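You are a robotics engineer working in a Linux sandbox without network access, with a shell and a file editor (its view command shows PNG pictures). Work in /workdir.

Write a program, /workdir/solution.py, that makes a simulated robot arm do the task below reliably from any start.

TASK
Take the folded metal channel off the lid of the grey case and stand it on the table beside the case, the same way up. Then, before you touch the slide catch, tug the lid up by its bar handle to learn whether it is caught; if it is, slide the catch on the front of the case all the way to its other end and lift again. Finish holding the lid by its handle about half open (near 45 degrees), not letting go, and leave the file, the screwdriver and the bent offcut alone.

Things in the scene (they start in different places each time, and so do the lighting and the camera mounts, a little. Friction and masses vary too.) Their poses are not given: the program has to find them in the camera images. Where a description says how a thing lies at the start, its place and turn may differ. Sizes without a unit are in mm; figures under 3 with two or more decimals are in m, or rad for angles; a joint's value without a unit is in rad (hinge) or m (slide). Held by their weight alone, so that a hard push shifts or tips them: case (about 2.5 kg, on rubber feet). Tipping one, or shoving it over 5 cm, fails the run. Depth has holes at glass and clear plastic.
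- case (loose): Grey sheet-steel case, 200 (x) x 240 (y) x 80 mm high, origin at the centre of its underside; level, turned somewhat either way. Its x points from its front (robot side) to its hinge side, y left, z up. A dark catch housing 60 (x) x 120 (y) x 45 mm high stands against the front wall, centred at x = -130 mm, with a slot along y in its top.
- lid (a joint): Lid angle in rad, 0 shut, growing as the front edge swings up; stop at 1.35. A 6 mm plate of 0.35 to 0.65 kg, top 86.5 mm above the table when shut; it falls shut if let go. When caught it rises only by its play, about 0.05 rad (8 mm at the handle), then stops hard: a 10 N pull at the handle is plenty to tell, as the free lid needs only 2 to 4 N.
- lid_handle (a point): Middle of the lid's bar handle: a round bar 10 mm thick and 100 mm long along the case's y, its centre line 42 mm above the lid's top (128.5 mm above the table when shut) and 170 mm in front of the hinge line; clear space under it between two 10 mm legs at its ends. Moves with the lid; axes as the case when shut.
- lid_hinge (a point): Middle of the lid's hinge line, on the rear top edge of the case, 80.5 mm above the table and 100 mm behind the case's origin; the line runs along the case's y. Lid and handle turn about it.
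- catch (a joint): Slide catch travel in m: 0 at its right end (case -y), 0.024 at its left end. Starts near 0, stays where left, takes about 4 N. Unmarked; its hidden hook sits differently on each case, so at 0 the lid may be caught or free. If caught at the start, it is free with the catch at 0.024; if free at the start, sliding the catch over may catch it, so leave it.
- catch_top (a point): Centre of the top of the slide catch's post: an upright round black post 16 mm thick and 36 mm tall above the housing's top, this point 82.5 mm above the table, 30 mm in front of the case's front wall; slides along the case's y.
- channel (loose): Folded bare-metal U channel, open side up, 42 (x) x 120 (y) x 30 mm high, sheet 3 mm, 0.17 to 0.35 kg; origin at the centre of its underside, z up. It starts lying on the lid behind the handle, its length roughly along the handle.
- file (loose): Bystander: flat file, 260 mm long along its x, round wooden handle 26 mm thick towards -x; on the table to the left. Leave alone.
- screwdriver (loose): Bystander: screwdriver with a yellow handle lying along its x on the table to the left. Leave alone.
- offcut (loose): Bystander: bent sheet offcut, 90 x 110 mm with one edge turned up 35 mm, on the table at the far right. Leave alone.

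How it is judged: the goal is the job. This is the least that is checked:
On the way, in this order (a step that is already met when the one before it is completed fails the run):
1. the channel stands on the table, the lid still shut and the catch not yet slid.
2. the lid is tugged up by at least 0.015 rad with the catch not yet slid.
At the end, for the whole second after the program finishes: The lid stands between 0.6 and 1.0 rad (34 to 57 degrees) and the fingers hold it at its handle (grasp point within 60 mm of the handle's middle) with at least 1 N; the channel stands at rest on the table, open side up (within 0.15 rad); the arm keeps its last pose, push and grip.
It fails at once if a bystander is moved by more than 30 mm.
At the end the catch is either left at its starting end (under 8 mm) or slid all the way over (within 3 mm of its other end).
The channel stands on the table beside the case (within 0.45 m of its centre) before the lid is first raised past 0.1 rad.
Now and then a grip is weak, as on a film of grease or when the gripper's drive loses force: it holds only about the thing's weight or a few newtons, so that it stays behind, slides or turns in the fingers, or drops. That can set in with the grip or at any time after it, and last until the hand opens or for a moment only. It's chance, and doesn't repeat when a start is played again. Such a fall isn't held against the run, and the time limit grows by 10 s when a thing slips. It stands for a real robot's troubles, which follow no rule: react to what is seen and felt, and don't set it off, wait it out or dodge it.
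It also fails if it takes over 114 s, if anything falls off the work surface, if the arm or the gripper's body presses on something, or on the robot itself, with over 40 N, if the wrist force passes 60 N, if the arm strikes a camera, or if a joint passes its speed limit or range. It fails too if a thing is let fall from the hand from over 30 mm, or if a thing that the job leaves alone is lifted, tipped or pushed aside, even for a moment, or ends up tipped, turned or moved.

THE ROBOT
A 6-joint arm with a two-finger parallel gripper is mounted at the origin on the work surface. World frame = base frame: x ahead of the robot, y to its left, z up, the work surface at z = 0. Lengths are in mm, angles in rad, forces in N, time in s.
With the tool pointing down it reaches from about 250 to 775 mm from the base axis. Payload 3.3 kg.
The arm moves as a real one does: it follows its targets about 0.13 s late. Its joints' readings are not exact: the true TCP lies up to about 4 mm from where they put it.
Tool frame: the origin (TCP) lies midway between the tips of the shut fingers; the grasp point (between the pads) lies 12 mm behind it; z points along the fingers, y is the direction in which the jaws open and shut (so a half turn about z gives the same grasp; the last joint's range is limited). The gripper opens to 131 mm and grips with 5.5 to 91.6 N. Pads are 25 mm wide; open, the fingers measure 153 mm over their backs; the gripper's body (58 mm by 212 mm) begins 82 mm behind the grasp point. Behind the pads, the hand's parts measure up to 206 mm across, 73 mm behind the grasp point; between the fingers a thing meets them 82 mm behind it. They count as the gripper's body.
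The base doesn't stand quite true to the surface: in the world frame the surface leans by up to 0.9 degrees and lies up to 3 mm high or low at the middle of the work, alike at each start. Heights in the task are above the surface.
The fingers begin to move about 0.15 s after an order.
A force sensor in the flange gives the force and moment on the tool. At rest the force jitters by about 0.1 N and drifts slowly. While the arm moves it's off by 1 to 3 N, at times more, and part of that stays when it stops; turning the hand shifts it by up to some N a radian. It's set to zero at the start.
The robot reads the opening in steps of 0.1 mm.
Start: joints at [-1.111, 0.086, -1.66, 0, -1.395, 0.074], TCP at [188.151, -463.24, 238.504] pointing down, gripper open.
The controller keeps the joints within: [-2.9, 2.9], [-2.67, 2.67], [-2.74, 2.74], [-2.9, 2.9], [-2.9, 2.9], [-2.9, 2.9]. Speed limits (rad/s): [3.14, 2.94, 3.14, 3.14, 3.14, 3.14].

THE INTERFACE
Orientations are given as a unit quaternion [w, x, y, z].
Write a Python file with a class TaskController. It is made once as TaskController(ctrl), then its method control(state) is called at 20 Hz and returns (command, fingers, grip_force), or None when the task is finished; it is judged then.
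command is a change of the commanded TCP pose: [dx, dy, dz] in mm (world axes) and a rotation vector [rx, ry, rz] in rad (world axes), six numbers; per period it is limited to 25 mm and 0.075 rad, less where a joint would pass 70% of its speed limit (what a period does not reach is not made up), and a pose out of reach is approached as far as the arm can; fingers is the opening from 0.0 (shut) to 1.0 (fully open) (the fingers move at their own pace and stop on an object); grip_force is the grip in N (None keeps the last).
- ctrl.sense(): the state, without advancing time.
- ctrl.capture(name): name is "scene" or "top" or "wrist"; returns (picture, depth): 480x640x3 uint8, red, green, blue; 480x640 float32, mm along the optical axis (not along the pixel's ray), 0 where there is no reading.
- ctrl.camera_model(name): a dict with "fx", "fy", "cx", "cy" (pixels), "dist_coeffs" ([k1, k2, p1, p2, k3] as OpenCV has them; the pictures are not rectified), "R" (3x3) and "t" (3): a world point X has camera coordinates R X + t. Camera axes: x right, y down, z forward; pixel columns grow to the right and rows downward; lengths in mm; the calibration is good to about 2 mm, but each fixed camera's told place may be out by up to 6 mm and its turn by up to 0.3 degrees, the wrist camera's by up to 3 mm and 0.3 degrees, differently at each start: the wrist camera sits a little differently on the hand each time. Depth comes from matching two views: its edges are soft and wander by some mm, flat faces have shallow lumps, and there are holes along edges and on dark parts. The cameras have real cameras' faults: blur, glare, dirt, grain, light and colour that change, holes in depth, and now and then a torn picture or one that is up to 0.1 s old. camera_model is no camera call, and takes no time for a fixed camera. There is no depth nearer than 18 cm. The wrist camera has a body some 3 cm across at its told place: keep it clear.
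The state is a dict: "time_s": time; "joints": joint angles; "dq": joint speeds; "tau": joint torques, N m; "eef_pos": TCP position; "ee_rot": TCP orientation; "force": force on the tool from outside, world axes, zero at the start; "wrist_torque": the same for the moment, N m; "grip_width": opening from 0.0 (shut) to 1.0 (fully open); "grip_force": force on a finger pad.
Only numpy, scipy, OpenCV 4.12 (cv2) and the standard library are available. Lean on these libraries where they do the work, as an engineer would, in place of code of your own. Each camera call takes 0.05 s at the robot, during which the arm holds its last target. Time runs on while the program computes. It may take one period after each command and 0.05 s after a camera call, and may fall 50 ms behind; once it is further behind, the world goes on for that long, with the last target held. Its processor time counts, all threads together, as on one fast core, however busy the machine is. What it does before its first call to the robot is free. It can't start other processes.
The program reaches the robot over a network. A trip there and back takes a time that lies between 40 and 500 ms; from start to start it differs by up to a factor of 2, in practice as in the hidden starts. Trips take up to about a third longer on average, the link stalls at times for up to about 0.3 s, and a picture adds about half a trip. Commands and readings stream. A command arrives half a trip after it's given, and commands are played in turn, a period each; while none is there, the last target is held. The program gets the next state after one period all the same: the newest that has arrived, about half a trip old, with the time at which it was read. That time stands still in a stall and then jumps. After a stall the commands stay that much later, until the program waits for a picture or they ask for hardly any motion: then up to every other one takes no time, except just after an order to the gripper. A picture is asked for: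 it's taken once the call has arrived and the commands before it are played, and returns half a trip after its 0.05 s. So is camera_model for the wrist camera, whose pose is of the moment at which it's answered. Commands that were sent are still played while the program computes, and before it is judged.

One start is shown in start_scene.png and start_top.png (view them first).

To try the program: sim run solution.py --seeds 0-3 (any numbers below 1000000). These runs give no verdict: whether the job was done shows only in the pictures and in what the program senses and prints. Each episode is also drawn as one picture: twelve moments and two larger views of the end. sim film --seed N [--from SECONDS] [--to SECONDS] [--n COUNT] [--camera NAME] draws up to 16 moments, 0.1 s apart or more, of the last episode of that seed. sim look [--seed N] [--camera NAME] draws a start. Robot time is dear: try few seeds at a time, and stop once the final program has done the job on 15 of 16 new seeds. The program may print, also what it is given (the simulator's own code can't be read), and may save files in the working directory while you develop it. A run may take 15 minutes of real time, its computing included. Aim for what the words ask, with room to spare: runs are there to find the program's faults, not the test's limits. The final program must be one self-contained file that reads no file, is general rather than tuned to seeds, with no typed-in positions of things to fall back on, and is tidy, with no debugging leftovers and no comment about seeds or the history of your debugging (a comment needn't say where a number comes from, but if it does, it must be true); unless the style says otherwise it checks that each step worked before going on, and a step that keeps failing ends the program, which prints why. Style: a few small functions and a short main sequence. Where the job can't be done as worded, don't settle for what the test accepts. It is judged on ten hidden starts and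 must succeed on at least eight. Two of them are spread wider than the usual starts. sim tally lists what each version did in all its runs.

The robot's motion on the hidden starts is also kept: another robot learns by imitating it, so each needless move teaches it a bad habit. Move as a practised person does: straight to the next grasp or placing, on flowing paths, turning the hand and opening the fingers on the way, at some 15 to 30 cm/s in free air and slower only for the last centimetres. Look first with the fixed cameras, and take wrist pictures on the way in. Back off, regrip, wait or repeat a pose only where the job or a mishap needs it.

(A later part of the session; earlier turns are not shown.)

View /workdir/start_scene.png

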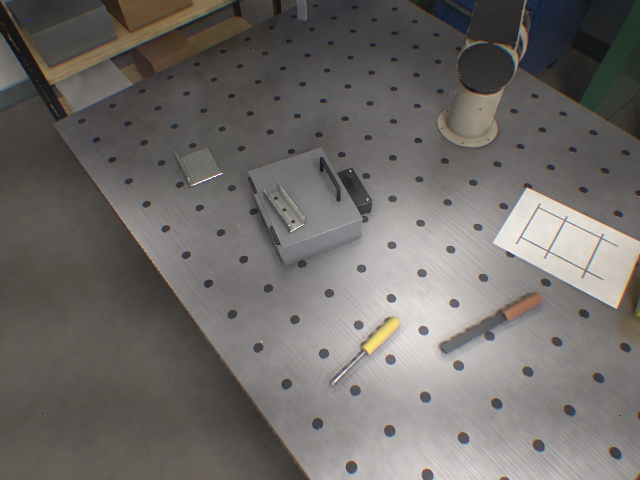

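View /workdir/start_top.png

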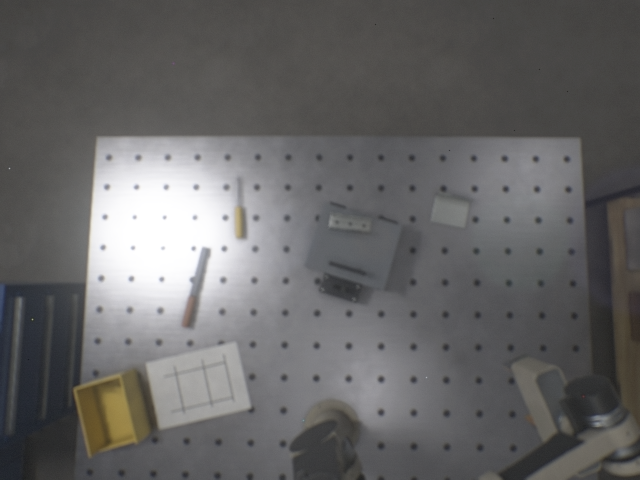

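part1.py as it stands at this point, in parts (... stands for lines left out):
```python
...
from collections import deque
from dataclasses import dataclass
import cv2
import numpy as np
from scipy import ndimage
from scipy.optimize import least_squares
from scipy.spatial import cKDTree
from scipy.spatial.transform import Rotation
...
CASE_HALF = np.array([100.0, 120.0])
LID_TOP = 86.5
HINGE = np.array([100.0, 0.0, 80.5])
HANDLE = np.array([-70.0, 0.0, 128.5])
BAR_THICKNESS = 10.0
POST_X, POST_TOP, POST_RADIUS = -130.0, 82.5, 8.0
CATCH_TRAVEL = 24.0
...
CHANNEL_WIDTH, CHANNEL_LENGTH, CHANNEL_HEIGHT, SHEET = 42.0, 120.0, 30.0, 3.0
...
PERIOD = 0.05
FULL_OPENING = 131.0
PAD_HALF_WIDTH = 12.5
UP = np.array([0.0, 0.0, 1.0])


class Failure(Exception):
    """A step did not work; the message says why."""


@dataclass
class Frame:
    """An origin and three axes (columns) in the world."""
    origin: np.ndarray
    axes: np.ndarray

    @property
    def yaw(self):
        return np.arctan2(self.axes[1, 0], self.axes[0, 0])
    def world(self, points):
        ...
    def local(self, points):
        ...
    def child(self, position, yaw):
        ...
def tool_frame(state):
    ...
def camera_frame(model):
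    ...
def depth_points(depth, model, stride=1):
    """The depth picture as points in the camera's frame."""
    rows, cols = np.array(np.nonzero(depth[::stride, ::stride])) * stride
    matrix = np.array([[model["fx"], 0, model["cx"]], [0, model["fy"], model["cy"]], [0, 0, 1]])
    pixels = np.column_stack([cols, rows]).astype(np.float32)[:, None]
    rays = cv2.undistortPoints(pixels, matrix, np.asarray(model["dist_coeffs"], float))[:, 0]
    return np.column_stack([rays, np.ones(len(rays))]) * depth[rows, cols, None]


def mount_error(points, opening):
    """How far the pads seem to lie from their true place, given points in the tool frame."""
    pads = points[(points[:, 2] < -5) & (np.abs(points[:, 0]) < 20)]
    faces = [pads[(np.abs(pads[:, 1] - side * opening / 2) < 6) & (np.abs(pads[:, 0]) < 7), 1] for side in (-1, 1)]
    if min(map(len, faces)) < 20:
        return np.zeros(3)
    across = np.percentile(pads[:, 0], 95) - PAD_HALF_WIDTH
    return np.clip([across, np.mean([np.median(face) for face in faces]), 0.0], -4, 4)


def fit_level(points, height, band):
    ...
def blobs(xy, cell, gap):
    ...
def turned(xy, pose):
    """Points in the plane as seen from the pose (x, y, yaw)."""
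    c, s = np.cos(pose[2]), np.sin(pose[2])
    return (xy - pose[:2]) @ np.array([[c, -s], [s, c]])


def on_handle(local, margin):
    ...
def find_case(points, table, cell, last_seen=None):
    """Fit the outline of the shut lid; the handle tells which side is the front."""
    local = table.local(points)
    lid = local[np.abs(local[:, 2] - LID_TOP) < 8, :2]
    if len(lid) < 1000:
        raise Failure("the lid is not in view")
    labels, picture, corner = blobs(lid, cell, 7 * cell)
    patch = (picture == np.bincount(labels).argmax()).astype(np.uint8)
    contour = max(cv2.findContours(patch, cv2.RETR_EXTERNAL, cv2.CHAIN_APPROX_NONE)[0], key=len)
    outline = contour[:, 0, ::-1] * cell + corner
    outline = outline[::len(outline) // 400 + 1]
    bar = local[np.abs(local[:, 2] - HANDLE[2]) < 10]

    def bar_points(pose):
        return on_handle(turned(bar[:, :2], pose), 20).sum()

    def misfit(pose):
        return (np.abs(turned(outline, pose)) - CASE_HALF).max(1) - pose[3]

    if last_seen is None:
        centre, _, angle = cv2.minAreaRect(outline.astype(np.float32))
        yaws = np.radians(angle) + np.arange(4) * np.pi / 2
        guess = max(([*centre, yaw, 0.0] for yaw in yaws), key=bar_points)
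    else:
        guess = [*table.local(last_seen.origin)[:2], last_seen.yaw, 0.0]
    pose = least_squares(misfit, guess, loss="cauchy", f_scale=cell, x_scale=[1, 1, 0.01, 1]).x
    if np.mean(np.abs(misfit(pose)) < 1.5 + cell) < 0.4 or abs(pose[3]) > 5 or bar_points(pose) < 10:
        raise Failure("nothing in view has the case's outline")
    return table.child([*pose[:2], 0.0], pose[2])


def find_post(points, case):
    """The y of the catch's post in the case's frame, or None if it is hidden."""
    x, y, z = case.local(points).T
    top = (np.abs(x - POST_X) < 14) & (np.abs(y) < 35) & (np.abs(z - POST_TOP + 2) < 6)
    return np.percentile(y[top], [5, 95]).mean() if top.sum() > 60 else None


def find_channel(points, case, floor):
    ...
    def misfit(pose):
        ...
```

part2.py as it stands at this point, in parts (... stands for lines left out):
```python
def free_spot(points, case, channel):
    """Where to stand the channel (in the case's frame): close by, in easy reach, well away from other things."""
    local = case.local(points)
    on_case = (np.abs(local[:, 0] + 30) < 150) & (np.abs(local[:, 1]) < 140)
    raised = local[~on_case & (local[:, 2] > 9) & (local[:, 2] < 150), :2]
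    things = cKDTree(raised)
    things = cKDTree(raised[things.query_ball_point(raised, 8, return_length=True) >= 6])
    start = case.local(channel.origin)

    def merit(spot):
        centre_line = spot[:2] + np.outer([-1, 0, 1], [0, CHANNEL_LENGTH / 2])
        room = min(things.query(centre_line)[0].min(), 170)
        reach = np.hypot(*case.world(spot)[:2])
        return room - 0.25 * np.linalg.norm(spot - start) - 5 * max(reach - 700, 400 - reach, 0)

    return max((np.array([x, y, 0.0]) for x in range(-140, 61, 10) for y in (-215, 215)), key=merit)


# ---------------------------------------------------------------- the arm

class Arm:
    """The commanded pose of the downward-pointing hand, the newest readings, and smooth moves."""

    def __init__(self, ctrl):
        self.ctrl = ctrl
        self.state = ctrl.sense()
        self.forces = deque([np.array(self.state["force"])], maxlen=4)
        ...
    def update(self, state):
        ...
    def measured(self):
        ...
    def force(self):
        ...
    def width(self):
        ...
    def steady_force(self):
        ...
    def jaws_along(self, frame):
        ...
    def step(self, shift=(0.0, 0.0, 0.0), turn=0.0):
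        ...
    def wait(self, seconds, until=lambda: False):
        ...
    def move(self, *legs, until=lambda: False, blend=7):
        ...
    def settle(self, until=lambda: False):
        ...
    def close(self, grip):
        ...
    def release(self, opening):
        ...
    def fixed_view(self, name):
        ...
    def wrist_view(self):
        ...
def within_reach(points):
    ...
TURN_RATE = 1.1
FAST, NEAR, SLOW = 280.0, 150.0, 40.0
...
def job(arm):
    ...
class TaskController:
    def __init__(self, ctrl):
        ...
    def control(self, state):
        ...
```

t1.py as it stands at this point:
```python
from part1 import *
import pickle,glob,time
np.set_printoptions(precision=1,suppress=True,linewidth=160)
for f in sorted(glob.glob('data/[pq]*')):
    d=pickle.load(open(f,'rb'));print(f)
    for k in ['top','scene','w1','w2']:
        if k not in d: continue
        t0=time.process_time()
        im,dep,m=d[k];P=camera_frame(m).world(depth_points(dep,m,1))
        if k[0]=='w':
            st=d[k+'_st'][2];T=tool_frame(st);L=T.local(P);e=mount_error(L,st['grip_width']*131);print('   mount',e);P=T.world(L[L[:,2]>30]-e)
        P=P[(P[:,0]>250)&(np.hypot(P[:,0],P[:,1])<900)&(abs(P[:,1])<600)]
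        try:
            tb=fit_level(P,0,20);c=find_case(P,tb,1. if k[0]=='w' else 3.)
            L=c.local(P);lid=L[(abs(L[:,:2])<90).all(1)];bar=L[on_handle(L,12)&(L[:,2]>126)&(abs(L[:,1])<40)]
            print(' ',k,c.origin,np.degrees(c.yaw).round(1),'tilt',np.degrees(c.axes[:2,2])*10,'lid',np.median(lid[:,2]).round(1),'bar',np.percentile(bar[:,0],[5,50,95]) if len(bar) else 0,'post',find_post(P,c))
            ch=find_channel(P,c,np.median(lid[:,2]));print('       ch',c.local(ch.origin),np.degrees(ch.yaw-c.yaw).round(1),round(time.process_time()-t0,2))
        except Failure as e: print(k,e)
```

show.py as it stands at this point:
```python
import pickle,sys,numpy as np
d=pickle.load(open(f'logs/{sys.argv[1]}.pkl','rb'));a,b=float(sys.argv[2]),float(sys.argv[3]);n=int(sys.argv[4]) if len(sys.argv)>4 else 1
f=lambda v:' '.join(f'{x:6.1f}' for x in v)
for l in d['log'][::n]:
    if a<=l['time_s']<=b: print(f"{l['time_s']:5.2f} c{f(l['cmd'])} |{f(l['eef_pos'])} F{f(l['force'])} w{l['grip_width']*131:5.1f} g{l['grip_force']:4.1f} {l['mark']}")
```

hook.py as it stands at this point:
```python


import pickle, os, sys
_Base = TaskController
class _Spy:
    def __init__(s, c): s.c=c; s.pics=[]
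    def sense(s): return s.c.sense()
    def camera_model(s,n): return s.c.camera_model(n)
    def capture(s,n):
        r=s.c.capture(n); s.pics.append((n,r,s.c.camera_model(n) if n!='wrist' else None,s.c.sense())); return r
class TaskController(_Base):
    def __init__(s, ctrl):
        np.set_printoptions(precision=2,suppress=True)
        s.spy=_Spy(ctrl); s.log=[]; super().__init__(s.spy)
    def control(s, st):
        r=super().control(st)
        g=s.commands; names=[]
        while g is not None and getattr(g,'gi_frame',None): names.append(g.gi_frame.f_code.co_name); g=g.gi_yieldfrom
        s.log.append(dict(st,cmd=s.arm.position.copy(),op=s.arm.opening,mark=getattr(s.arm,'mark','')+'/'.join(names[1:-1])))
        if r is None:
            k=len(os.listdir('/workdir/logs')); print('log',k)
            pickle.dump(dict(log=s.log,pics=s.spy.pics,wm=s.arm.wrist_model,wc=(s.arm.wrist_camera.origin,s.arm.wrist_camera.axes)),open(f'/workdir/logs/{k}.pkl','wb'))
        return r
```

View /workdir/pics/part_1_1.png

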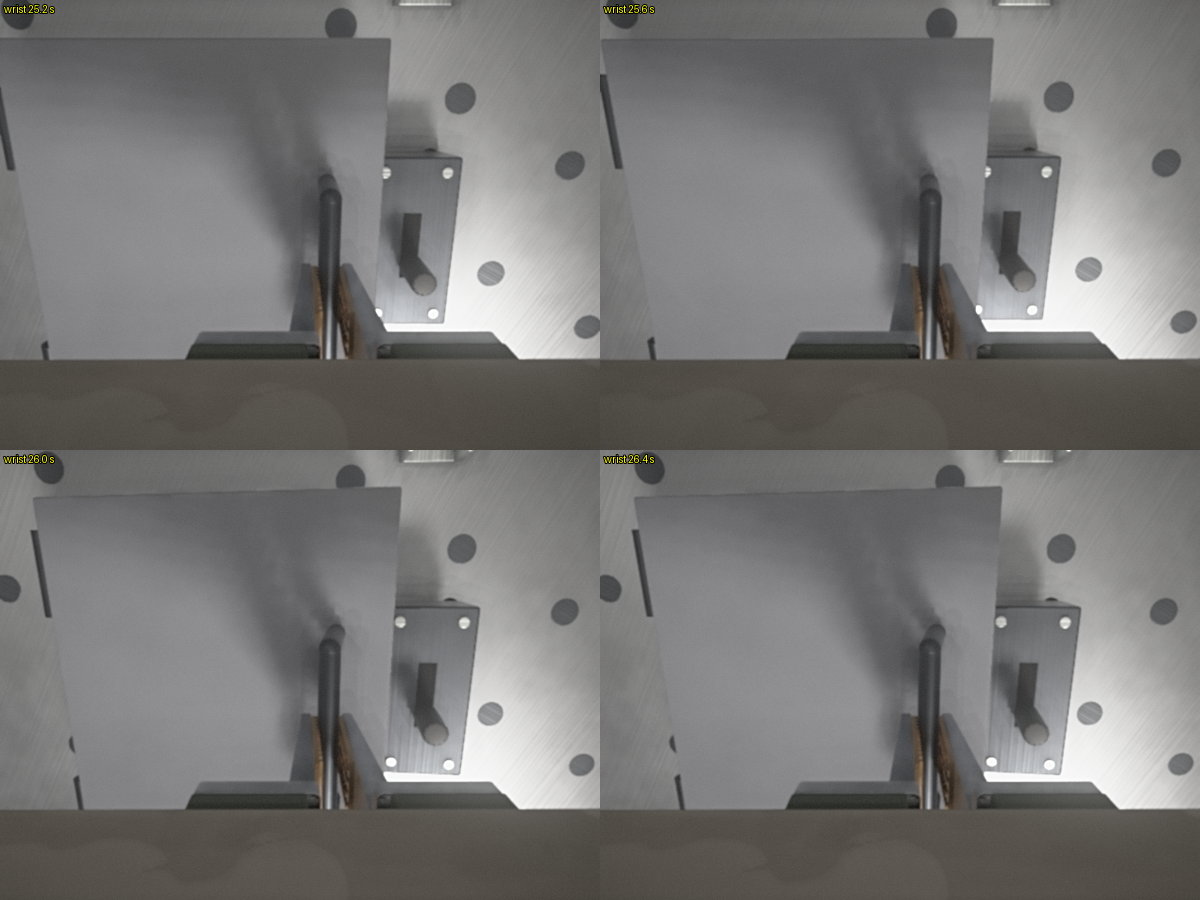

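```bash
cd /workdir; cat > solution.py <<'E'
"""Clear the channel off the case, tug the lid, free the catch if need be, and hold the lid half open.

Lengths are in mm, angles in rad, forces in N. Motions are generators that yield one command a period.
"""
from collections import deque, namedtuple
from dataclasses import dataclass

import cv2
import numpy as np
from scipy import ndimage
from scipy.optimize import least_squares
from scipy.spatial import cKDTree
from scipy.spatial.transform import Rotation

# The case, in its own frame.
CASE_HALF = np.array([100.0, 120.0])
LID_TOP = 86.5
HINGE = np.array([100.0, 0.0, 80.5])
HANDLE = np.array([-70.0, 0.0, 128.5])
BAR_THICKNESS = 10.0
POST_X, POST_TOP, POST_RADIUS = -130.0, 82.5, 8.0
CATCH_TRAVEL = 24.0
HALF_OPEN = np.pi / 4

CHANNEL_WIDTH, CHANNEL_LENGTH, CHANNEL_HEIGHT, SHEET = 42.0, 120.0, 30.0, 3.0

PERIOD = 0.05
FULL_OPENING, PAD_HALF_WIDTH = 131.0, 12.5
LAST_JOINT_RANGE = 2.75
FAST, BRISK, NEAR, CREEP = 280.0, 200.0, 70.0, 6.0  # mm/s
TURN_RATE = 1.1  # rad/s

LOOK_HEIGHT = 210.0  # of the fingertips above the table
CHANNEL_OPENING, CHANNEL_GRIP, TIP_CLEARANCE = 60.0, 14.0, 9.0
BAR_OPENING, BAR_DEPTH = 32.0, 16.0
BAR_GRIPS = (8.0, 10.0, 10.0, 10.0)  # per try; light, so that the bar slides before a caught lid lifts the case
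CAUGHT_PULL, FREE_RISE = 8.5, 12.0
STOP_PUSH = 7.0
TRIES = 4
UP = np.array([0.0, 0.0, 1.0])


class Failure(Exception):
    """A step did not work; the message says why."""


@dataclass
class Frame:
    """An origin and three axes (columns) in the world."""
    origin: np.ndarray
    axes: np.ndarray

    @property
    def yaw(self):
        return np.arctan2(self.axes[1, 0], self.axes[0, 0])

    def world(self, points):
        return np.asarray(points) @ self.axes.T + self.origin

    def local(self, points):
        return (np.asarray(points) - self.origin) @ self.axes

    def child(self, position, yaw=0.0):
        return Frame(self.world(position), self.axes @ Rotation.from_euler("z", yaw).as_matrix())


def tool_frame(state):
    return Frame(np.array(state["eef_pos"]), Rotation.from_quat(np.roll(state["ee_rot"], -1)).as_matrix())


def camera_frame(model):
    return Frame(-model["R"].T @ model["t"], model["R"].T)


# ---------------------------------------------------------------- seeing

def depth_points(depth, model):
    """The depth picture as points in the camera's frame."""
    rows, cols = np.nonzero(depth)
    matrix = np.array([[model["fx"], 0, model["cx"]], [0, model["fy"], model["cy"]], [0, 0, 1]])
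    pixels = np.column_stack([cols, rows]).astype(np.float32)[:, None]
    rays = cv2.undistortPoints(pixels, matrix, np.asarray(model["dist_coeffs"], float))[:, 0]
    return np.column_stack([rays, np.ones(len(rays))]) * depth[rows, cols, None]


def mount_error(points, opening):
    """How far the pads seem to lie from their true place, given points in the tool frame."""
    pads = points[(points[:, 2] < -5) & (np.abs(points[:, 0]) < 20)]
    faces = [pads[(np.abs(pads[:, 1] - side * opening / 2) < 6) & (np.abs(pads[:, 0]) < 7), 1] for side in (-1, 1)]
    if min(map(len, faces)) < 20:
        return np.zeros(3)
    across = np.percentile(pads[:, 0], 95) - PAD_HALF_WIDTH
    return np.clip([across, np.mean([np.median(face) for face in faces]), 0.0], -4, 4)


def fit_table(points, height):
    """The table's frame, from the level face that lies the given height above it."""
    points = points[np.abs(points[:, 2] - height) < 22]
    if len(points) < 300:
        raise Failure("no level face is in view")
    points = points[::len(points) // 3000 + 1]
    design = np.column_stack([points[:, :2], np.ones(len(points))])
    keep = np.abs(points[:, 2] - np.median(points[:, 2])) < 6
    for _ in range(4):
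        plane = np.linalg.lstsq(design[keep], points[keep, 2], rcond=None)[0]
        misfit = np.abs(design @ plane - points[:, 2])
        keep = misfit <= 3 * np.median(misfit)
    return Frame(UP * (plane[2] - height), Rotation.from_rotvec([plane[1], -plane[0], 0]).as_matrix())


def patches(xy, cell, gap):
    """Label points by the patch they lie in, bridging gaps. Also returns the label picture and its corner."""
    corner = xy.min(0) - 2 * gap
    cells = np.round((xy - corner) / cell).astype(int)
    reach = int(gap / cell) | 1
    grid = np.zeros(cells.max(0) + 2 * reach, np.uint8)
    grid[tuple(cells.T)] = 1
    grid = cv2.morphologyEx(grid, cv2.MORPH_CLOSE, np.ones((reach, reach), np.uint8))
    picture = ndimage.label(grid, np.ones((3, 3)))[0]
    return picture[tuple(cells.T)], picture, corner


def turned(xy, pose):
    """Points in the plane as seen from the pose (x, y, yaw)."""
    c, s = np.cos(pose[2]), np.sin(pose[2])
    return (xy - pose[:2]) @ np.array([[c, -s], [s, c]])


def near_handle(local, margin):
    return (np.abs(local[:, 0] - HANDLE[0]) < margin) & (np.abs(local[:, 1]) < 50 + margin)


def near_case(local, margin):
    body = (np.abs(local[:, :2]) < CASE_HALF + margin).all(1)
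    return body | (np.abs(local[:, :2] - [POST_X, 0]) < np.array([30, 60]) + margin).all(1)


def find_case(points, table, cell, last_seen=None):
    """Fit the outline of the shut lid; the handle tells which side is the front."""
    local = table.local(points)
    lid = local[np.abs(local[:, 2] - LID_TOP) < 8, :2]
    bar = local[np.abs(local[:, 2] - HANDLE[2]) < 14, :2]
    if len(lid) < 1000:
        raise Failure("the lid is not in view")
    labels, picture, corner = patches(lid, cell, 7 * cell)
    patch = (picture == np.bincount(labels).argmax()).astype(np.uint8)
    contour = max(cv2.findContours(patch, cv2.RETR_EXTERNAL, cv2.CHAIN_APPROX_NONE)[0], key=len)
    outline = contour[::len(contour) // 400 + 1, 0, ::-1] * cell + corner

    def bar_points(pose):
        return near_handle(turned(bar, pose), 20).sum()

    def misfit(pose):
        """The fourth number of the pose is how far soft edges swell the outline."""
        return (np.abs(turned(outline, pose)) - CASE_HALF).max(1) - pose[3]

    if last_seen is None:
        centre, _, angle = cv2.minAreaRect(outline.astype(np.float32))
        yaws = np.radians(angle) + np.arange(4) * np.pi / 2
        pose = max(([*centre, yaw, 0.0] for yaw in yaws), key=bar_points)
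    else:
        pose = [*table.local(last_seen.origin)[:2], last_seen.yaw, 0.0]
    for scale in (4.0, cell):
        pose = least_squares(lambda pose: np.append(misfit(pose), [pose[3]] * 20), pose,
                             loss="cauchy", f_scale=scale, x_scale=[1, 1, 0.01, 1]).x
    if np.mean(np.abs(misfit(pose)) < 1.5 + cell) < 0.4 or abs(pose[3]) > 5 or bar_points(pose) < 10:
        raise Failure("nothing in view has the case's outline")
    return table.child([*pose[:2], 0.0], pose[2])


def find_post(points, case):
    """The y of the catch's post in the case's frame, or None if it is hidden."""
    x, y, z = case.local(points).T
    top = (np.abs(x - POST_X) < 14) & (np.abs(y) < 35) & (np.abs(z - POST_TOP + 2) < 6)
    return np.percentile(y[top], [5, 95]).mean() if top.sum() > 60 else None


def fit_walls(walls, tolerance):
    """The pose (x, y, yaw) of the channel whose two wall tops these points are, or None if they are not."""
    walls = walls[::len(walls) // 400 + 1]

    def misfit(pose):
        across, along = np.abs(turned(walls, pose)).T
        return np.hypot(across - (CHANNEL_WIDTH - SHEET) / 2, np.maximum(along - CHANNEL_LENGTH / 2, 0))

    centre = np.percentile(walls, [3, 97], axis=0).mean(0)
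    pose = min(([*centre, yaw] for yaw in np.arange(-1.55, 1.6, 0.05)), key=lambda pose: misfit(pose).mean())
    pose = least_squares(misfit, pose, loss="soft_l1", x_scale=[1, 1, 0.02]).x
    fits = misfit(pose) < tolerance
    across, along = turned(walls[fits], pose).T
    if fits.mean() < 0.75 or min(np.mean(across > 0), np.mean(across < 0)) < 0.08 or np.ptp(along) < 80:
        return None
    middle = np.percentile(along, [1, 99]).mean()
    return pose + middle * np.array([-np.sin(pose[2]), np.cos(pose[2]), 0])


def find_channel(points, case, tolerance):
    """The frame of the channel standing open side up on the lid or on the table beside the case."""
    local = case.local(points)
    over_lid = near_case(local, 40) & ~near_handle(local, 14)
    beside = near_case(local, 220) & ~near_case(local, 10)
    for floor, region in ((LID_TOP, over_lid), (0.0, beside)):
        rise = local[:, 2] - floor
        raised = local[region & (rise > 7) & (rise < CHANNEL_HEIGHT + 5)]
        if len(raised) < 30:
            continue
        labels = patches(raised[:, :2], 3.0, 45.0)[0]
        for label in np.flatnonzero(np.bincount(labels) >= 30):
            patch = raised[labels == label]
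            pose = fit_walls(patch[patch[:, 2] >= np.median(patch[:, 2]), :2], tolerance)
            if pose is not None:
                return case.child([*pose[:2], floor], pose[2])
    raise Failure("the channel is not to be seen standing open side up")


def on_lid(channel, case):
    return case.local(channel.origin)[2] > LID_TOP / 2


def free_spot(points, case, channel):
    """Where to stand the channel, in the case's frame: close by, in easy reach, well away from other things."""
    local = case.local(points)
    raised = local[~near_case(local, 25) & (local[:, 2] > 9) & (local[:, 2] < 80), :2]
    things = cKDTree(raised[cKDTree(raised).query_ball_point(raised, 8, return_length=True) >= 6])
    start = case.local(channel.origin)

    def merit(spot):
        centre_line = spot[:2] + np.outer([-1, 0, 1], [0, CHANNEL_LENGTH / 2])
        room = min(things.query(centre_line)[0].min(), 160)
        reach = np.hypot(*case.world(spot)[:2])
        return room - 0.25 * np.linalg.norm(spot - start) - 5 * max(reach - 700, 400 - reach, 0)

    return max((np.array([x, y, 0.0]) for x in range(-140, 61, 10) for y in (-215, 215)), key=merit)


# ---------------------------------------------------------------- the arm

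Leg = namedtuple("Leg", "point speed yaw opening", defaults=(None, None))


class Arm:
    """The commanded pose of the downward-pointing hand, the newest readings, and smooth moves."""

    def __init__(self, ctrl):
        self.ctrl = ctrl
        self.forces = deque(maxlen=7)
        self.update(ctrl.sense())
        tool = tool_frame(self.state)
        self.position, self.yaw = tool.origin, tool.yaw
        self.opening, self.grip = FULL_OPENING, CHANNEL_GRIP
        self.wrist_model = ctrl.camera_model("wrist")
        camera = camera_frame(self.wrist_model)
        self.wrist_camera = Frame(tool.local(camera.origin), tool.axes.T @ camera.axes)

    def update(self, state):
        self.state = state
        self.measured, self.force = np.array(state["eef_pos"]), np.array(state["force"])
        self.width = state["grip_width"] * FULL_OPENING
        self.forces.append(self.force)

    def recent_force(self):
        return np.median(self.forces, 0)

    def holds(self, thickness):
        return abs(self.width - thickness) < 4

    def jaws_along(self, frame):
        """The nearest yaw of the hand at which the jaws shut along the frame's x."""
        return self.yaw + (frame.yaw - self.yaw) % np.pi - np.pi / 2

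    def step(self, shift=(0.0, 0.0, 0.0), turn=0.0):
        self.position = self.position + shift
        self.yaw += turn
        yield np.array([*shift, 0.0, 0.0, turn]), self.opening / FULL_OPENING, self.grip

    def wait(self, seconds, until=lambda: False):
        """Hold still. Returns True if until() cut it short."""
        for _ in range(round(seconds / PERIOD)):
            if until():
                return True
            yield from self.step()
        return until()

    def move(self, *legs, until=lambda: False, blend=7):
        """Run through the legs, rounding starts and corners over blend periods. Returns True if cut short."""
        poses, times = [np.append(self.position, self.yaw)], [0.0]
        for leg in legs:
            poses.append(np.append(leg.point, poses[-1][3] if leg.yaw is None else leg.yaw))
            change = poses[-1] - poses[-2]
            times.append(times[-1] + max(np.linalg.norm(change[:3]) / leg.speed, abs(change[3]) / TURN_RATE, 1e-6))
        ticks = np.arange(0, times[-1] + PERIOD, PERIOD)
        window = np.hanning(blend + 2)[1:-1]
        steps = [np.convolve(np.diff(np.interp(ticks, times, axis)), window / window.sum())
                 for axis in np.transpose(poses)]
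        for tick, (*shift, turn) in enumerate(zip(*steps)):
            if until():
                return True
            for leg, start in zip(legs, times):
                if leg.opening is not None and start <= (tick - blend // 2) * PERIOD:
                    self.opening = leg.opening
            yield from self.step(shift, turn)
        return False

    def close(self, grip):
        """Shut the fingers until they press or meet. Returns what the force read just before."""
        self.opening, self.grip = 0.0, grip
        yield from self.wait(1.5, lambda: self.state["grip_force"] > 0.6 * grip or self.width < 2)
        return self.recent_force()

    def release(self, opening):
        held, self.opening = self.width, opening
        if not (yield from self.wait(2.0, lambda: self.width > held + 1)):
            raise Failure("the fingers do not open")

    def fixed_view(self, name):
        """The points that a fixed camera sees ahead of the robot."""
        model = self.ctrl.camera_model(name)
        points = camera_frame(model).world(depth_points(self.ctrl.capture(name)[1], model))
        return points[(points[:, 0] > 220) & (points[:, 0] < 900) & (np.abs(points[:, 1]) < 650)]

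    def wrist_view(self):
        """The points that the wrist camera sees beyond the fingers, corrected by where it sees the pads."""
        yield from self.wait(0.2)
        depth = self.ctrl.capture("wrist")[1]
        self.update(self.ctrl.sense())
        points = self.wrist_camera.world(depth_points(depth, self.wrist_model))
        return tool_frame(self.state).world(points[points[:, 2] > 25] - mount_error(points, self.width))


# ---------------------------------------------------------------- the job

@dataclass
class Scene:
    """What is known so far. The spot and the post are in the case's frame."""
    case: Frame
    channel: Frame
    spot: np.ndarray
    post: float = -CATCH_TRAVEL / 2


def look_from_afar(arm):
    for camera in ("top", "scene") * 2:
        try:
            points = arm.fixed_view(camera)
            case = find_case(points, fit_table(points, 0.0), 3.0)
            channel = find_channel(points, case, 7.0)
            return Scene(case, channel, free_spot(points, case, channel))
        except Failure as failure:
            reason = failure
    raise reason


def look_closely(arm, scene, for_channel=False):
    """Bring the scene up to date with the wrist camera."""
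    for _ in range(TRIES):
        points = yield from arm.wrist_view()
        try:
            scene.case = find_case(points, fit_table(points, LID_TOP), 1.5, scene.case)
            post = find_post(points, scene.case)
            scene.post = scene.post if post is None else post
            if for_channel:
                scene.channel = find_channel(points, scene.case, 4.0)
            return
        except Failure as failure:
            reason = failure
    raise reason


def look_again(arm, scene, over, for_channel=False):
    """After a mishap: open the hand, rise over a point in the case's frame, and look."""
    x, y, z = scene.case.local(arm.position)
    arm.opening = CHANNEL_OPENING if z > POST_TOP or x > -CASE_HALF[0] or for_channel else arm.opening
    yield from arm.move(Leg(scene.case.world([x, y, max(z, 165)]), BRISK),
                        Leg(scene.case.world([*over[:2], LOOK_HEIGHT]), BRISK, opening=CHANNEL_OPENING))
    yield from look_closely(arm, scene, for_channel)


def first_yaw(arm, scene):
    """Of the two ways round to take the channel, the nearer one that the last joint can follow to the end."""
    case = scene.case
    askew = (scene.channel.yaw - case.yaw + np.pi / 2) % np.pi - np.pi / 2
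    places = np.array([scene.channel.origin, case.world(scene.spot), case.world(HANDLE), case.world([POST_X, -40, 0])])
    last_joint = np.arctan2(places[:, 1], places[:, 0]) - case.yaw - [askew, 0, 0, 0]
    side = min((-np.pi / 2, np.pi / 2), key=lambda side: (max(np.abs(last_joint - side).max(), LAST_JOINT_RANGE),
                                                          abs(case.yaw + askew + side - arm.yaw)))
    return case.yaw + askew + side


def carry_channel(arm, scene):
    """Pick the channel up and stand it on its spot. Returns False if it is missed or lost."""
    case, channel, spot = scene.case, scene.channel, scene.spot
    yield from arm.move(Leg(channel.world([0, 0, 60]), BRISK, arm.jaws_along(channel)),
                        Leg(channel.world([0, 0, 28]), BRISK), Leg(channel.world(TIP_CLEARANCE * UP), NEAR))
    empty = yield from arm.close(CHANNEL_GRIP)

    def lost():
        return not arm.holds(CHANNEL_WIDTH)

    def borne():
        return arm.measured[2] < case.world(spot)[2] + 35 and arm.force[2] > empty[2] + 1.5

    # It leaves the lid sideways and low, staying behind the handle.
    clear_of_lid = [max(case.local(channel.origin)[0], 0), spot[1], LID_TOP + 34]
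    standing = case.world(spot + (TIP_CLEARANCE - 0.5) * UP)
    yield from arm.move(Leg(arm.position + 25 * UP, 120), Leg(case.world(clear_of_lid), FAST, arm.jaws_along(case)),
                        Leg(standing + 28 * UP, BRISK), Leg(standing + 6 * UP, NEAR), Leg(standing, 30), until=lost)
    if not (yield from arm.wait(0.7, lambda: lost() or borne())):
        yield from arm.move(Leg(standing - 8 * UP, CREEP / 2), until=lambda: lost() or borne(), blend=1)
    if lost():
        return False
    if not borne():
        raise Failure("the table was not felt under the channel")
    yield from arm.release(CHANNEL_OPENING)
    return True


def clear_lid(arm, scene):
    above = scene.channel.world((LOOK_HEIGHT - LID_TOP) * UP)
    yield from arm.move(Leg(above, FAST, first_yaw(arm, scene), CHANNEL_OPENING), blend=11)
    yield from look_closely(arm, scene, for_channel=True)
    for _ in range(TRIES):
        if not on_lid(scene.channel, scene.case) or (yield from carry_channel(arm, scene)):
            return
        print("The channel slipped from the fingers.")
        x, y, _ = scene.case.local(arm.measured)
        yield from look_again(arm, scene, [x, np.clip(y, -130, 130)], for_channel=True)
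    raise Failure("the channel keeps slipping")


def handle_grasp(case, angle):
    """Where the fingertips are while they hold the bar with the lid at this angle."""
    return case.world(HINGE + Rotation.from_euler("y", angle).apply(HANDLE - HINGE)) - BAR_DEPTH * UP


def reach_handle(arm, case):
    """From wherever the hand is, come up clear of the case and down over the bar."""
    x, y, z = case.local(arm.position)
    clear = HANDLE[2] + 28
    legs = []
    if z < CHANNEL_HEIGHT:
        legs = [Leg(case.world([x, y, 75]), FAST),
                Leg(case.world([(x + HANDLE[0]) / 2, np.sign(y) * 135, clear - 10]), FAST, opening=BAR_OPENING)]
    elif z < POST_TOP:
        legs = [Leg(case.world([x, y - 4, z + 4]), NEAR), Leg(case.world([x, y - 4, clear - 10]), BRISK)]
    yield from arm.move(*legs, Leg(case.world([*HANDLE[:2], clear + 5]), BRISK, arm.jaws_along(case), BAR_OPENING),
                        Leg(handle_grasp(case, 0) + 18 * UP, 150), Leg(handle_grasp(case, 0), NEAR))


def pull_handle(arm, case, grip):
    """Grip the bar, tug, and swing the lid up if it comes. Returns "open", "caught" or "slipped"."""
    empty = yield from arm.close(grip)
    shut_height = arm.measured[2]

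    def slipped():
        return not arm.holds(BAR_THICKNESS)

    def pull():
        return empty[2] - arm.force[2]

    def known():
        return slipped() or pull() > CAUGHT_PULL or arm.measured[2] > shut_height + FREE_RISE

    yield from arm.move(Leg(handle_grasp(case, 0.045), 25), Leg(handle_grasp(case, 0.14), CREEP), until=known, blend=3)
    yield from arm.wait(1.0, known)
    if pull() <= CAUGHT_PULL:
        arc = [Leg(handle_grasp(case, angle), 110) for angle in np.linspace(0.25, HALF_OPEN, 10)]
        if not (yield from arm.move(Leg(handle_grasp(case, 0.2), 45), *arc,
                                    until=lambda: slipped() or pull() > CAUGHT_PULL + 4)):
            arm.grip = 2 * grip
            yield from arm.wait(0.8, slipped)
            arrived = np.linalg.norm(arm.measured - arm.position) < 12
            if not slipped() and not arrived:
                raise Failure("the arm cannot follow the lid")
            return "slipped" if slipped() else "open"
    if slipped():
        return "slipped"
    yield from arm.move(Leg(handle_grasp(case, 0.01), 45), blend=3)
    yield from arm.release(BAR_OPENING)
    return "caught"


def lift_lid(arm, scene):
    """Returns True holding the lid half open, or False with the fingers open around the bar of a caught lid."""
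    for grip in BAR_GRIPS:
        yield from reach_handle(arm, scene.case)
        outcome = yield from pull_handle(arm, scene.case, grip)
        print("The handle was pulled:", outcome)
        if outcome != "slipped":
            return outcome == "open"
        yield from look_again(arm, scene, HANDLE / 2)
    raise Failure("the handle keeps slipping")


def push_post(arm, case, post, end):
    """Push the post over with the side of the shut fingers. Returns True if its end stop was felt."""
    def behind(y, z):
        return case.world([POST_X, y - POST_RADIUS - PAD_HALF_WIDTH, z])

    x, y, z = case.local(arm.position)
    clear = HANDLE[2] + 25
    yield from arm.move(Leg(case.world([x, y, max(z, clear)]), BRISK), Leg(behind(post - 8, clear - 5), BRISK, opening=0),
                        Leg(behind(post - 8, 95), BRISK), Leg(behind(post - 8, 73), 100))
    empty = arm.recent_force()

    def push():
        return (empty - arm.force) @ case.axes[:, 1]

    def at_stop():
        return push() > STOP_PUSH and (arm.measured - behind(end, 0)) @ case.axes[:, 1] > -3

    # Sloping down, the fingers' friction presses the case onto its feet.
    felt = yield from arm.move(Leg(behind(end - 1.5, 66), 35), Leg(behind(end + 7, 63), CREEP * 0.7),
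                               until=lambda: at_stop() or push() > 20, blend=3)
    return felt and at_stop()


def slide_catch(arm, scene):
    end = scene.post + CATCH_TRAVEL
    for _ in range(TRIES):
        if (yield from push_post(arm, scene.case, scene.post, end)):
            return
        print("The catch's end stop was not felt.")
        yield from look_again(arm, scene, HANDLE)
        if scene.post > end - 2:
            return
    raise Failure("the catch does not go to its other end")


def job(arm):
    scene = look_from_afar(arm)
    yield from clear_lid(arm, scene)
    if not (yield from lift_lid(arm, scene)):
        yield from slide_catch(arm, scene)
        if not (yield from lift_lid(arm, scene)):
            raise Failure("the lid is still caught with the catch slid over")


class TaskController:
    def __init__(self, ctrl):
        self.arm = Arm(ctrl)
        self.commands = job(self.arm)

    def control(self, state):
        self.arm.update(state)
        try:
            return next(self.commands, None)
        except Failure as reason:
            print("Stopped:", reason)
            return None
E
cat > t2.py <<'E'
from solution import *
import pickle,glob,time
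np.set_printoptions(precision=1,suppress=True,linewidth=160)
for f in sorted(glob.glob('data/[pq]*')):
    d=pickle.load(open(f,'rb'));print(f);c=None
    for k in ['top','scene','w1','w2']:
        if k not in d: continue
        im,dep,m=d[k];P=camera_frame(m).world(depth_points(dep,m));w=k[0]=='w'
        if w:
            st=d[k+'_st'][2];T=tool_frame(st);L=T.local(P);e=mount_error(L,st['grip_width']*131);P=T.world(L[L[:,2]>25]-e)
        else: P=P[(P[:,0]>220)&(P[:,0]<900)&(abs(P[:,1])<650)]
        try:
            c=find_case(P,fit_table(P,LID_TOP*w),1.5 if w else 3.,c if w else None);ch=find_channel(P,c,4 if w else 7)
            print(' ',k,c.origin,np.degrees(c.yaw).round(1),c.local(ch.origin),np.degrees(ch.yaw-c.yaw).round(1),find_post(P,c) if w else free_spot(P,c,ch))
        except Failure as e: print(k,e)
E
python3 t2.py
cat >> hook.py <<'E'
_lc=look_closely
def look_closely(arm,scene,for_channel=False):
    yield from _lc(arm,scene,for_channel)
    c=scene.case; print('t',round(arm.state['time_s'],1),'case',c.origin,round(c.yaw,3),'ch',c.local(scene.channel.origin),round(scene.channel.yaw-c.yaw,2),'post',round(scene.post,1),'spot',scene.spot); arm.case=c
E
sed -i "s/dict(log=s.log,/dict(case=(s.arm.case.origin,s.arm.case.axes) if hasattr(s.arm,'case') else None,log=s.log,/" hook.py
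cat > show.py <<'E'
import pickle,sys,numpy as np
d=pickle.load(open(f'logs/{sys.argv[1]}.pkl','rb'));a,b=float(sys.argv[2]),float(sys.argv[3]);n=int(sys.argv[4]) if len(sys.argv)>4 else 1
f=lambda v:' '.join(f'{x:6.1f}' for x in v);o,A=d['case']
for l in d['log'][::n]:
    if a<=l['time_s']<=b: print(f"{l['time_s']:5.2f} c{f((l['cmd']-o)@A)} |{f((l['eef_pos']-o)@A)} F{f(l['force']@A)} w{l['grip_width']*131:5.1f} g{l['grip_force']:4.1f} {l['mark'].replace('lift_lid/','').replace('clear_lid/','').replace('slide_catch/','')}")
E
```

```text
data/p0.pkl
  top [597.5 -10.2   2.3] 4.9 [10.3 13.5 86.5] -63.7 [ -30. -215.    0.]
  scene [591.9  -4.3  -7.9] 5.3 [ 3.7 10.9 86.5] -63.7 [-130. -215.    0.]
data/p1.pkl
  top [613.6  58.2  -4.5] 12.0 [ -7.4 -40.9  86.5] -17.8 [ -40. -215.    0.]
  scene [603.4  58.1  -0.9] 13.0 [-12.5 -41.9  86.5] -18.2 [ -90. -215.    0.]
data/p2.pkl
  top [548.7  23.   -4.2] 29.0 [17.  17.3 86.5] -43.0 [-130. -215.    0.]
  scene [556.   15.9  -7.6] 29.2 [10.9 17.6 86.5] -44.3 [-140. -215.    0.]
data/q3.pkl
  top [ 548.8 -157.5   -3.3] -1.0 [39.1  9.7 86.5] 10.9 [ 10. 215.   0.]
  scene [ 551.6 -148.8   -0.9] -0.5 [36.4  4.2 86.5] 9.2 [-30. 215.   0.]
  w1 [ 547.9 -155.4    1.7] -1.2 [39.8  8.8 86.5] 10.6 -9.826731903433867
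  w2 [ 546.4 -156.     1.3] -0.9 [40.7  6.1 86.5] 10.6 -8.833317019728842
data/q4.pkl
  top [609.2 -16.1  -6.5] -23.1 [32.4 26.9 86.5] -37.1 [  30. -215.    0.]
  scene [613.7 -18.2  -2.4] -21.4 [28.2 22.2 86.5] -37.4 [-20. 215.   0.]
  w1 [613.1 -18.8  -2. ] -22.8 [32.7 26.6 86.5] -37.5 -10.669183621443835
  w2 [610.  -21.3  -2.2] -22.5 [33.5 27.4 86.5] -37.4 -10.5069390636572
data/q5.pkl
  top [631.4  46.1  -6.3] -12.0 [40.8 37.9 86.5] 26.2 [  10. -215.    0.]
  scene [632.8  47.9  -0.9] -11.8 [39.8 37.  86.5] 26.6 [-140. -215.    0.]
  w1 [637.5  42.5  -3.8] -12.0 [41.  37.7 86.5] 26.3 -9.643428082002838
  w2 [635.2  41.7  -3.9] -11.8 [45.3 30.2 86.5] 26.5 -8.753856097945231
```

```bash
cd /workdir; cat > t3.py <<'E'
from solution import *
import pickle,glob,sys
np.set_printoptions(precision=1,suppress=True,linewidth=160)
def views():
    for f in sorted(glob.glob('data/q*')):
        d=pickle.load(open(f,'rb'));yield f,d['top'][1],d['top'][2],d['w1'][1],d['w1'][2],d['w1_st'][2],None
    for k in sys.argv[1:]:
        d=pickle.load(open(f'logs/{k}.pkl','rb'));p=d['pics'];w=[q for q in p if q[0]=='wrist'][0];yield k,p[0][1][1],p[0][2],w[1][1],d['wm'],w[3],Frame(*d['wc'])
ims=[]
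for f,td,tm,wd,wm,st,wc in views():
    P=camera_frame(tm).world(depth_points(td,tm));P=P[(P[:,0]>220)&(P[:,0]<900)&(abs(P[:,1])<650)];c=find_case(P,fit_table(P,0),3.)
    T=tool_frame(st);L=wc.world(depth_points(wd,wm)) if wc else T.local(camera_frame(wm).world(depth_points(wd,wm)))
    e=mount_error(L,st['grip_width']*131);P=T.world(L[L[:,2]>25]-e);c=find_case(P,fit_table(P,LID_TOP),1.5,c);L=c.local(P)
    lid=L[abs(L[:,2]-LID_TOP)<8]
    ex=lambda ax,s,rs:np.array([s*(s*lid[(abs(lid[:,1-ax]-r)<4)&(abs(lid[:,ax])<CASE_HALF[ax]+10),ax]).max(initial=0) for r in rs])
    bar=L[near_handle(L,12)&(L[:,2]>126)&(abs(L[:,1])<40)]
    print(f,'mount',e,'cam',c.local(T.origin),'front',ex(0,-1,[-100,-70,-40,40,70,100]),'back',ex(0,1,[-115,-30,0,30,115]),'r',ex(1,-1,[-60,0,60]),'l',ex(1,1,[-60,0,60]),'bar',np.percentile(bar[:,0],[3,50,97]))
    im=np.zeros((300,1500,3),'u1');Q=L[abs(L[:,1])<35];u=((Q[:,0]+170)*5).astype(int);v=((138-Q[:,2])*5).astype(int);k=(u>=0)&(u<1500)&(v>=0)&(v<300);im[v[k],u[k]]=255
    cv2.circle(im,(500,47),25,(0,0,255));[cv2.line(im,(x,0),(x,300),(0,0,255)) for x in (160,240,350,1350)];ims.append(im)
cv2.imwrite('v.png',np.vstack(ims))
E
python3 t3.py 0 1
```

View /workdir/v.png

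```text
data/q3.pkl mount [-0.1  0.6  0. ] cam [ -0.3  -1.9 228.9] front [-100.1  -99.5 -101.2 -100.7  -70.4  -80.7] back [100.1  99.5  99.4  99.4  49. ] r [-120.4 -121.2 -120.8] l [123.9 123.   42.7] bar [-74.2 -68.6 -65.8]
data/q4.pkl mount [1.9 1.4 0. ] cam [ -5.3  -1.1 232.7] front [-102.1 -100.4 -101.   -96.5 -101.  -101.5] back [100.  100.   99.7 100.1  99.6] r [-122.  -121.2 -120.8] l [113.9 125.  124.9] bar [-74.1 -68.3 -65.7]
data/q5.pkl mount [0.1 0.8 0. ] cam [ -8.2   0.6 234.6] front [-101.  -100.6 -101.5  -75.8  -96.2 -100.9] back [100.4 100.  100.  100.   98. ] r [-120.9 -120.6 -120.9] l [125.1 124.4 110.3] bar [-73.9 -68.5 -65.5]
0 mount [-2.  -1.4  0. ] cam [ 14.4  30.3 208.4] front [ -81.2 -102.6 -102.7 -102.6 -102.4 -102.2] back [99.  98.8 99.7 81.  98.6] r [-120.8 -122.9 -123.1] l [122.  106.8 123.2] bar [-76.1 -71.6 -67.8]
1 mount [-2.2  1.5  0. ] cam [ -7.2 -37.1 208.2] front [-101.  -101.2 -101.  -100.8 -100.9  -52.2] back [100.5 100.4 100.6  64.1   0. ] r [-120.9 -119.9 -120.3] l [20.7 93.  73. ] bar [-74.7 -69.8 -66. ]
```

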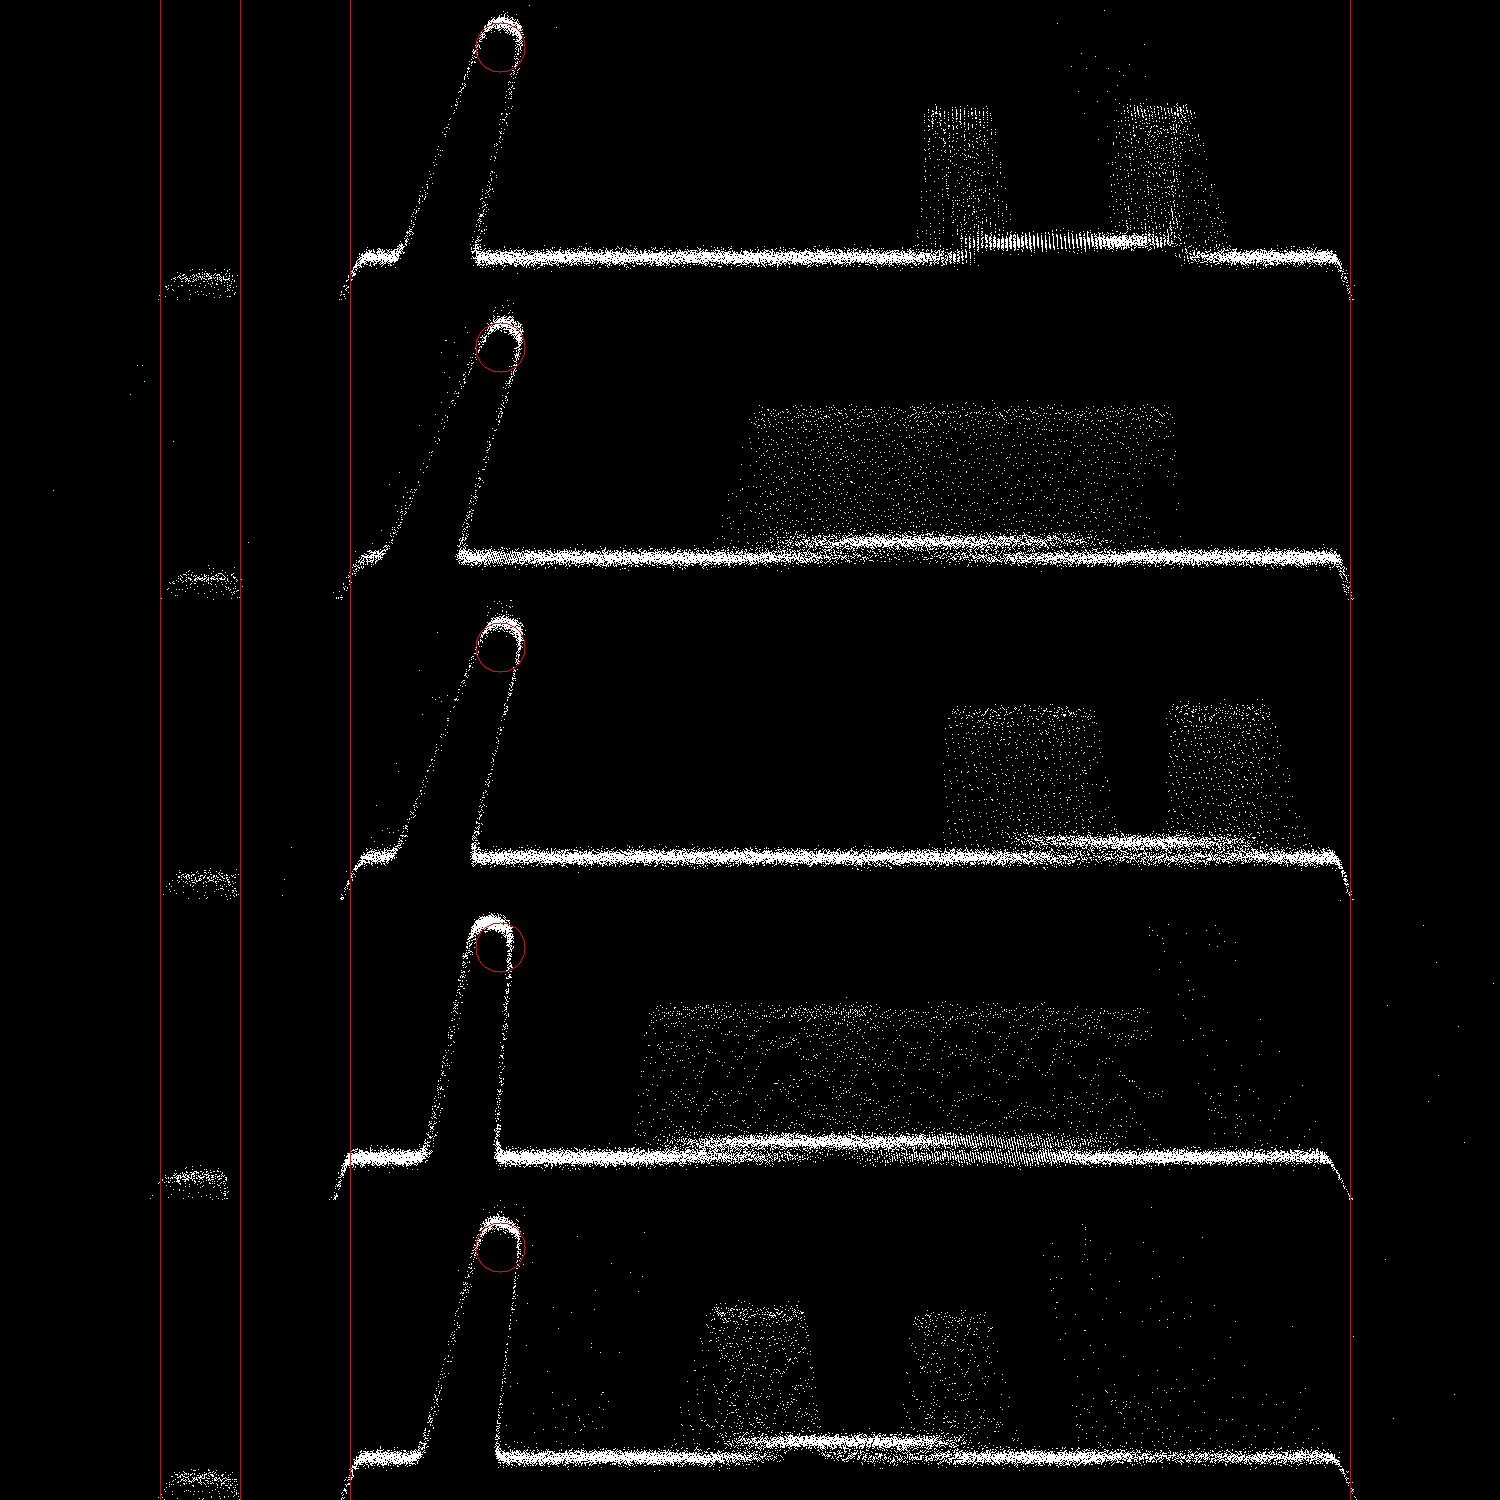

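```bash
cd /workdir; python3 - <<'E'
s=open('solution.py').read()
a=s.index('    def misfit(pose):\n        """The fourth');b=s.index('def find_post')
s=s[:a]+'''    def misfit(pose):
        return (np.abs(turned(outline, pose)) - CASE_HALF).max(1)

    if last_seen is None:
        centre, _, angle = cv2.minAreaRect(outline.astype(np.float32))
        yaws = np.radians(angle) + np.arange(4) * np.pi / 2
        pose = max(([*centre, yaw] for yaw in yaws), key=bar_points)
    else:
        pose = [*table.local(last_seen.origin)[:2], last_seen.yaw]
    for scale in (4.0, cell):
        pose = least_squares(misfit, pose, loss="cauchy", f_scale=scale, x_scale=[1, 1, 0.01]).x
    if np.mean(np.abs(misfit(pose)) < 2 + cell) < 0.4 or bar_points(pose) < 10:
        raise Failure("nothing in view has the case's outline")
    return table.child([*pose[:2], 0.0], pose[2])


def centred_on_bar(points, case):
    """The case's frame, shifted along its x to where the top of the handle's bar is seen."""
    local = case.local(points)
    crown = local[near_handle(local, 10) & (np.abs(local[:, 2] - HANDLE[2] - 5) < 4), 0]
    return case.child([np.percentile(crown, [10, 90]).mean() - HANDLE[0], 0, 0]) if len(crown) > 100 else case


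'''+s[b:]
s=s.replace('''scene.case = find_case(points, fit_table(points, LID_TOP), 1.5, scene.case)''','''scene.case = centred_on_bar(points, find_case(points, fit_table(points, LID_TOP), 1.5, scene.case))''')
s=s.replace('''    """After a mishap: open the hand, rise over a point in the case's frame, and look."""
    x, y, z = scene.case.local(arm.position)
    arm.opening = CHANNEL_OPENING if z > POST_TOP or x > -CASE_HALF[0] or for_channel else arm.opening
''','''    """After a mishap: loosen the fingers, rise over a point in the case's frame, and look."""
    x, y, z = scene.case.local(arm.position)
    arm.opening = arm.width + 8
''')
s=s.replace('''    if z < CHANNEL_HEIGHT:
''','''    if z < CHANNEL_HEIGHT:  # around the channel on the table
''').replace('''    elif z < POST_TOP:
''','''    elif z < POST_TOP:  # against the post
''')
open('solution.py','w').write(s)
E
python3 t2.py | grep -v "^data"; cat solution.py hook.py > dev.py; sim run dev.py --seeds 0-3
```

```text
  top [599.4  -9.5   2.3] 4.7 [ 8.3 13.  86.5] -63.4 [ -30. -215.    0.]
  scene [592.   -4.3  -7.9] 5.3 [ 3.7 11.  86.5] -63.7 [-130. -215.    0.]
  top [615.3  58.1  -4.5] 12.0 [ -9.1 -40.5  86.5] -17.8 [ -50. -215.    0.]
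  scene [603.5  58.1  -0.9] 13.0 [-12.6 -41.8  86.5] -18.2 [ -90. -215.    0.]
  top [550.2  25.   -4.2] 28.5 [14.6 16.4 86.5] -42.5 [-130. -215.    0.]
  scene [556.2  15.9  -7.6] 29.2 [10.6 17.6 86.5] -44.3 [-140. -215.    0.]
  top [ 549.9 -157.5   -3.3] -0.8 [38.   9.5 86.5] 10.8 [  0. 215.   0.]
  scene [ 551.6 -148.9   -0.9] -0.5 [36.4  4.3 86.5] 9.3 [-30. 215.   0.]
  w1 [ 547.9 -155.9    1.7] -1.3 [39.9  9.4 86.5] 10.7 -9.661806538609982
  w2 [ 546.1 -156.8    1.3] -0.9 [40.9  6.9 86.5] 10.8 -8.065234458296832
  top [610.7 -17.4  -6.6] -23.7 [30.3 27.9 86.5] -36.5 [  30. -215.    0.]
  scene [613.9 -18.5  -2.4] -21.4 [28.  22.3 86.5] -37.4 [-20. 215.   0.]
  w1 [612.5 -19.5  -2. ] -22.8 [33.1 27.7 86.5] -37.4 -9.936435156952102
  w2 [609.7 -22.3  -2.2] -22.8 [33.4 28.5 86.5] -37.2 -10.07145627187211
  top [632.8  45.8  -6.3] -12.4 [39.  38.2 86.5] 26.6 [  10. -215.    0.]
  scene [633.1  47.8  -0.9] -11.7 [39.6 37.  86.5] 26.6 [-140. -215.    0.]
  w1 [637.3  42.1  -3.8] -12.0 [41.2 38.1 86.5] 26.3 -9.116415634126708
  w2 [635.   41.2  -3.9] -11.8 [45.1 31.3 86.5] 26.6 -8.312561576042468
seed 0: ran (25.42 s, 0.17 s of it while the program computed)
  peaks (forces smoothed over 0.04 s; joint_speed as a share of its limit): {'wrist_N': 16.68, 'joint_speed': 0.29}
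  printed:
    t 4.1 case [613.01  53.75  -0.32] 0.209 ch [ -9.38 -39.79  86.5 ] -0.32 post -11.4 spot [ -50. -215.    0.]
    The handle was pulled: caught
    The handle was pulled: open
    log 5
seed 1: ran (18.02 s, 0.19 s of it while the program computed)
  peaks (forces smoothed over 0.04 s; joint_speed as a share of its limit): {'wrist_N': 18.49, 'joint_speed': 0.42}
  printed:
    t 4.0 case [553.71  13.81  -0.14] 0.501 ch [16.73 15.78 86.5 ] -0.77 post -13.6 spot [-140. -215.    0.]
    The handle was pulled: open
    log 2
seed 2: ran (24.6 s, 0.17 s of it while the program computed)
  peaks (forces smoothed over 0.04 s; joint_speed as a share of its limit): {'wrist_N': 16.12, 'joint_speed': 0.47}
  printed:
    t 3.9 case [593.85 -14.21  -0.3 ] 0.075 ch [ 6.35 13.39 86.5 ] -1.08 post -9.4 spot [ -30. -215.    0.]
    The handle was pulled: caught
    The handle was pulled: open
    log 4
seed 3: ran (23.52 s, 0.17 s of it while the program computed)
  peaks (forces smoothed over 0.04 s; joint_speed as a share of its limit): {'wrist_N': 16.99, 'joint_speed': 0.23}
  printed:
    t 3.3 case [ 549.68 -156.66    1.29] -0.019 ch [38.11 13.7  86.5 ] 0.19 post -8.0 spot [ 20. 215.   0.]
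    The handle was pulled: caught
    The handle was pulled: open
    log 3
seed 0 drawn, picture: /workdir/pics/film_12_0.png
seed 1 drawn, picture: /workdir/pics/film_12_1.png
seed 2 drawn, picture: /workdir/pics/film_12_2.png
seed 3 drawn, picture: /workdir/pics/film_12_3.png
4 run
```

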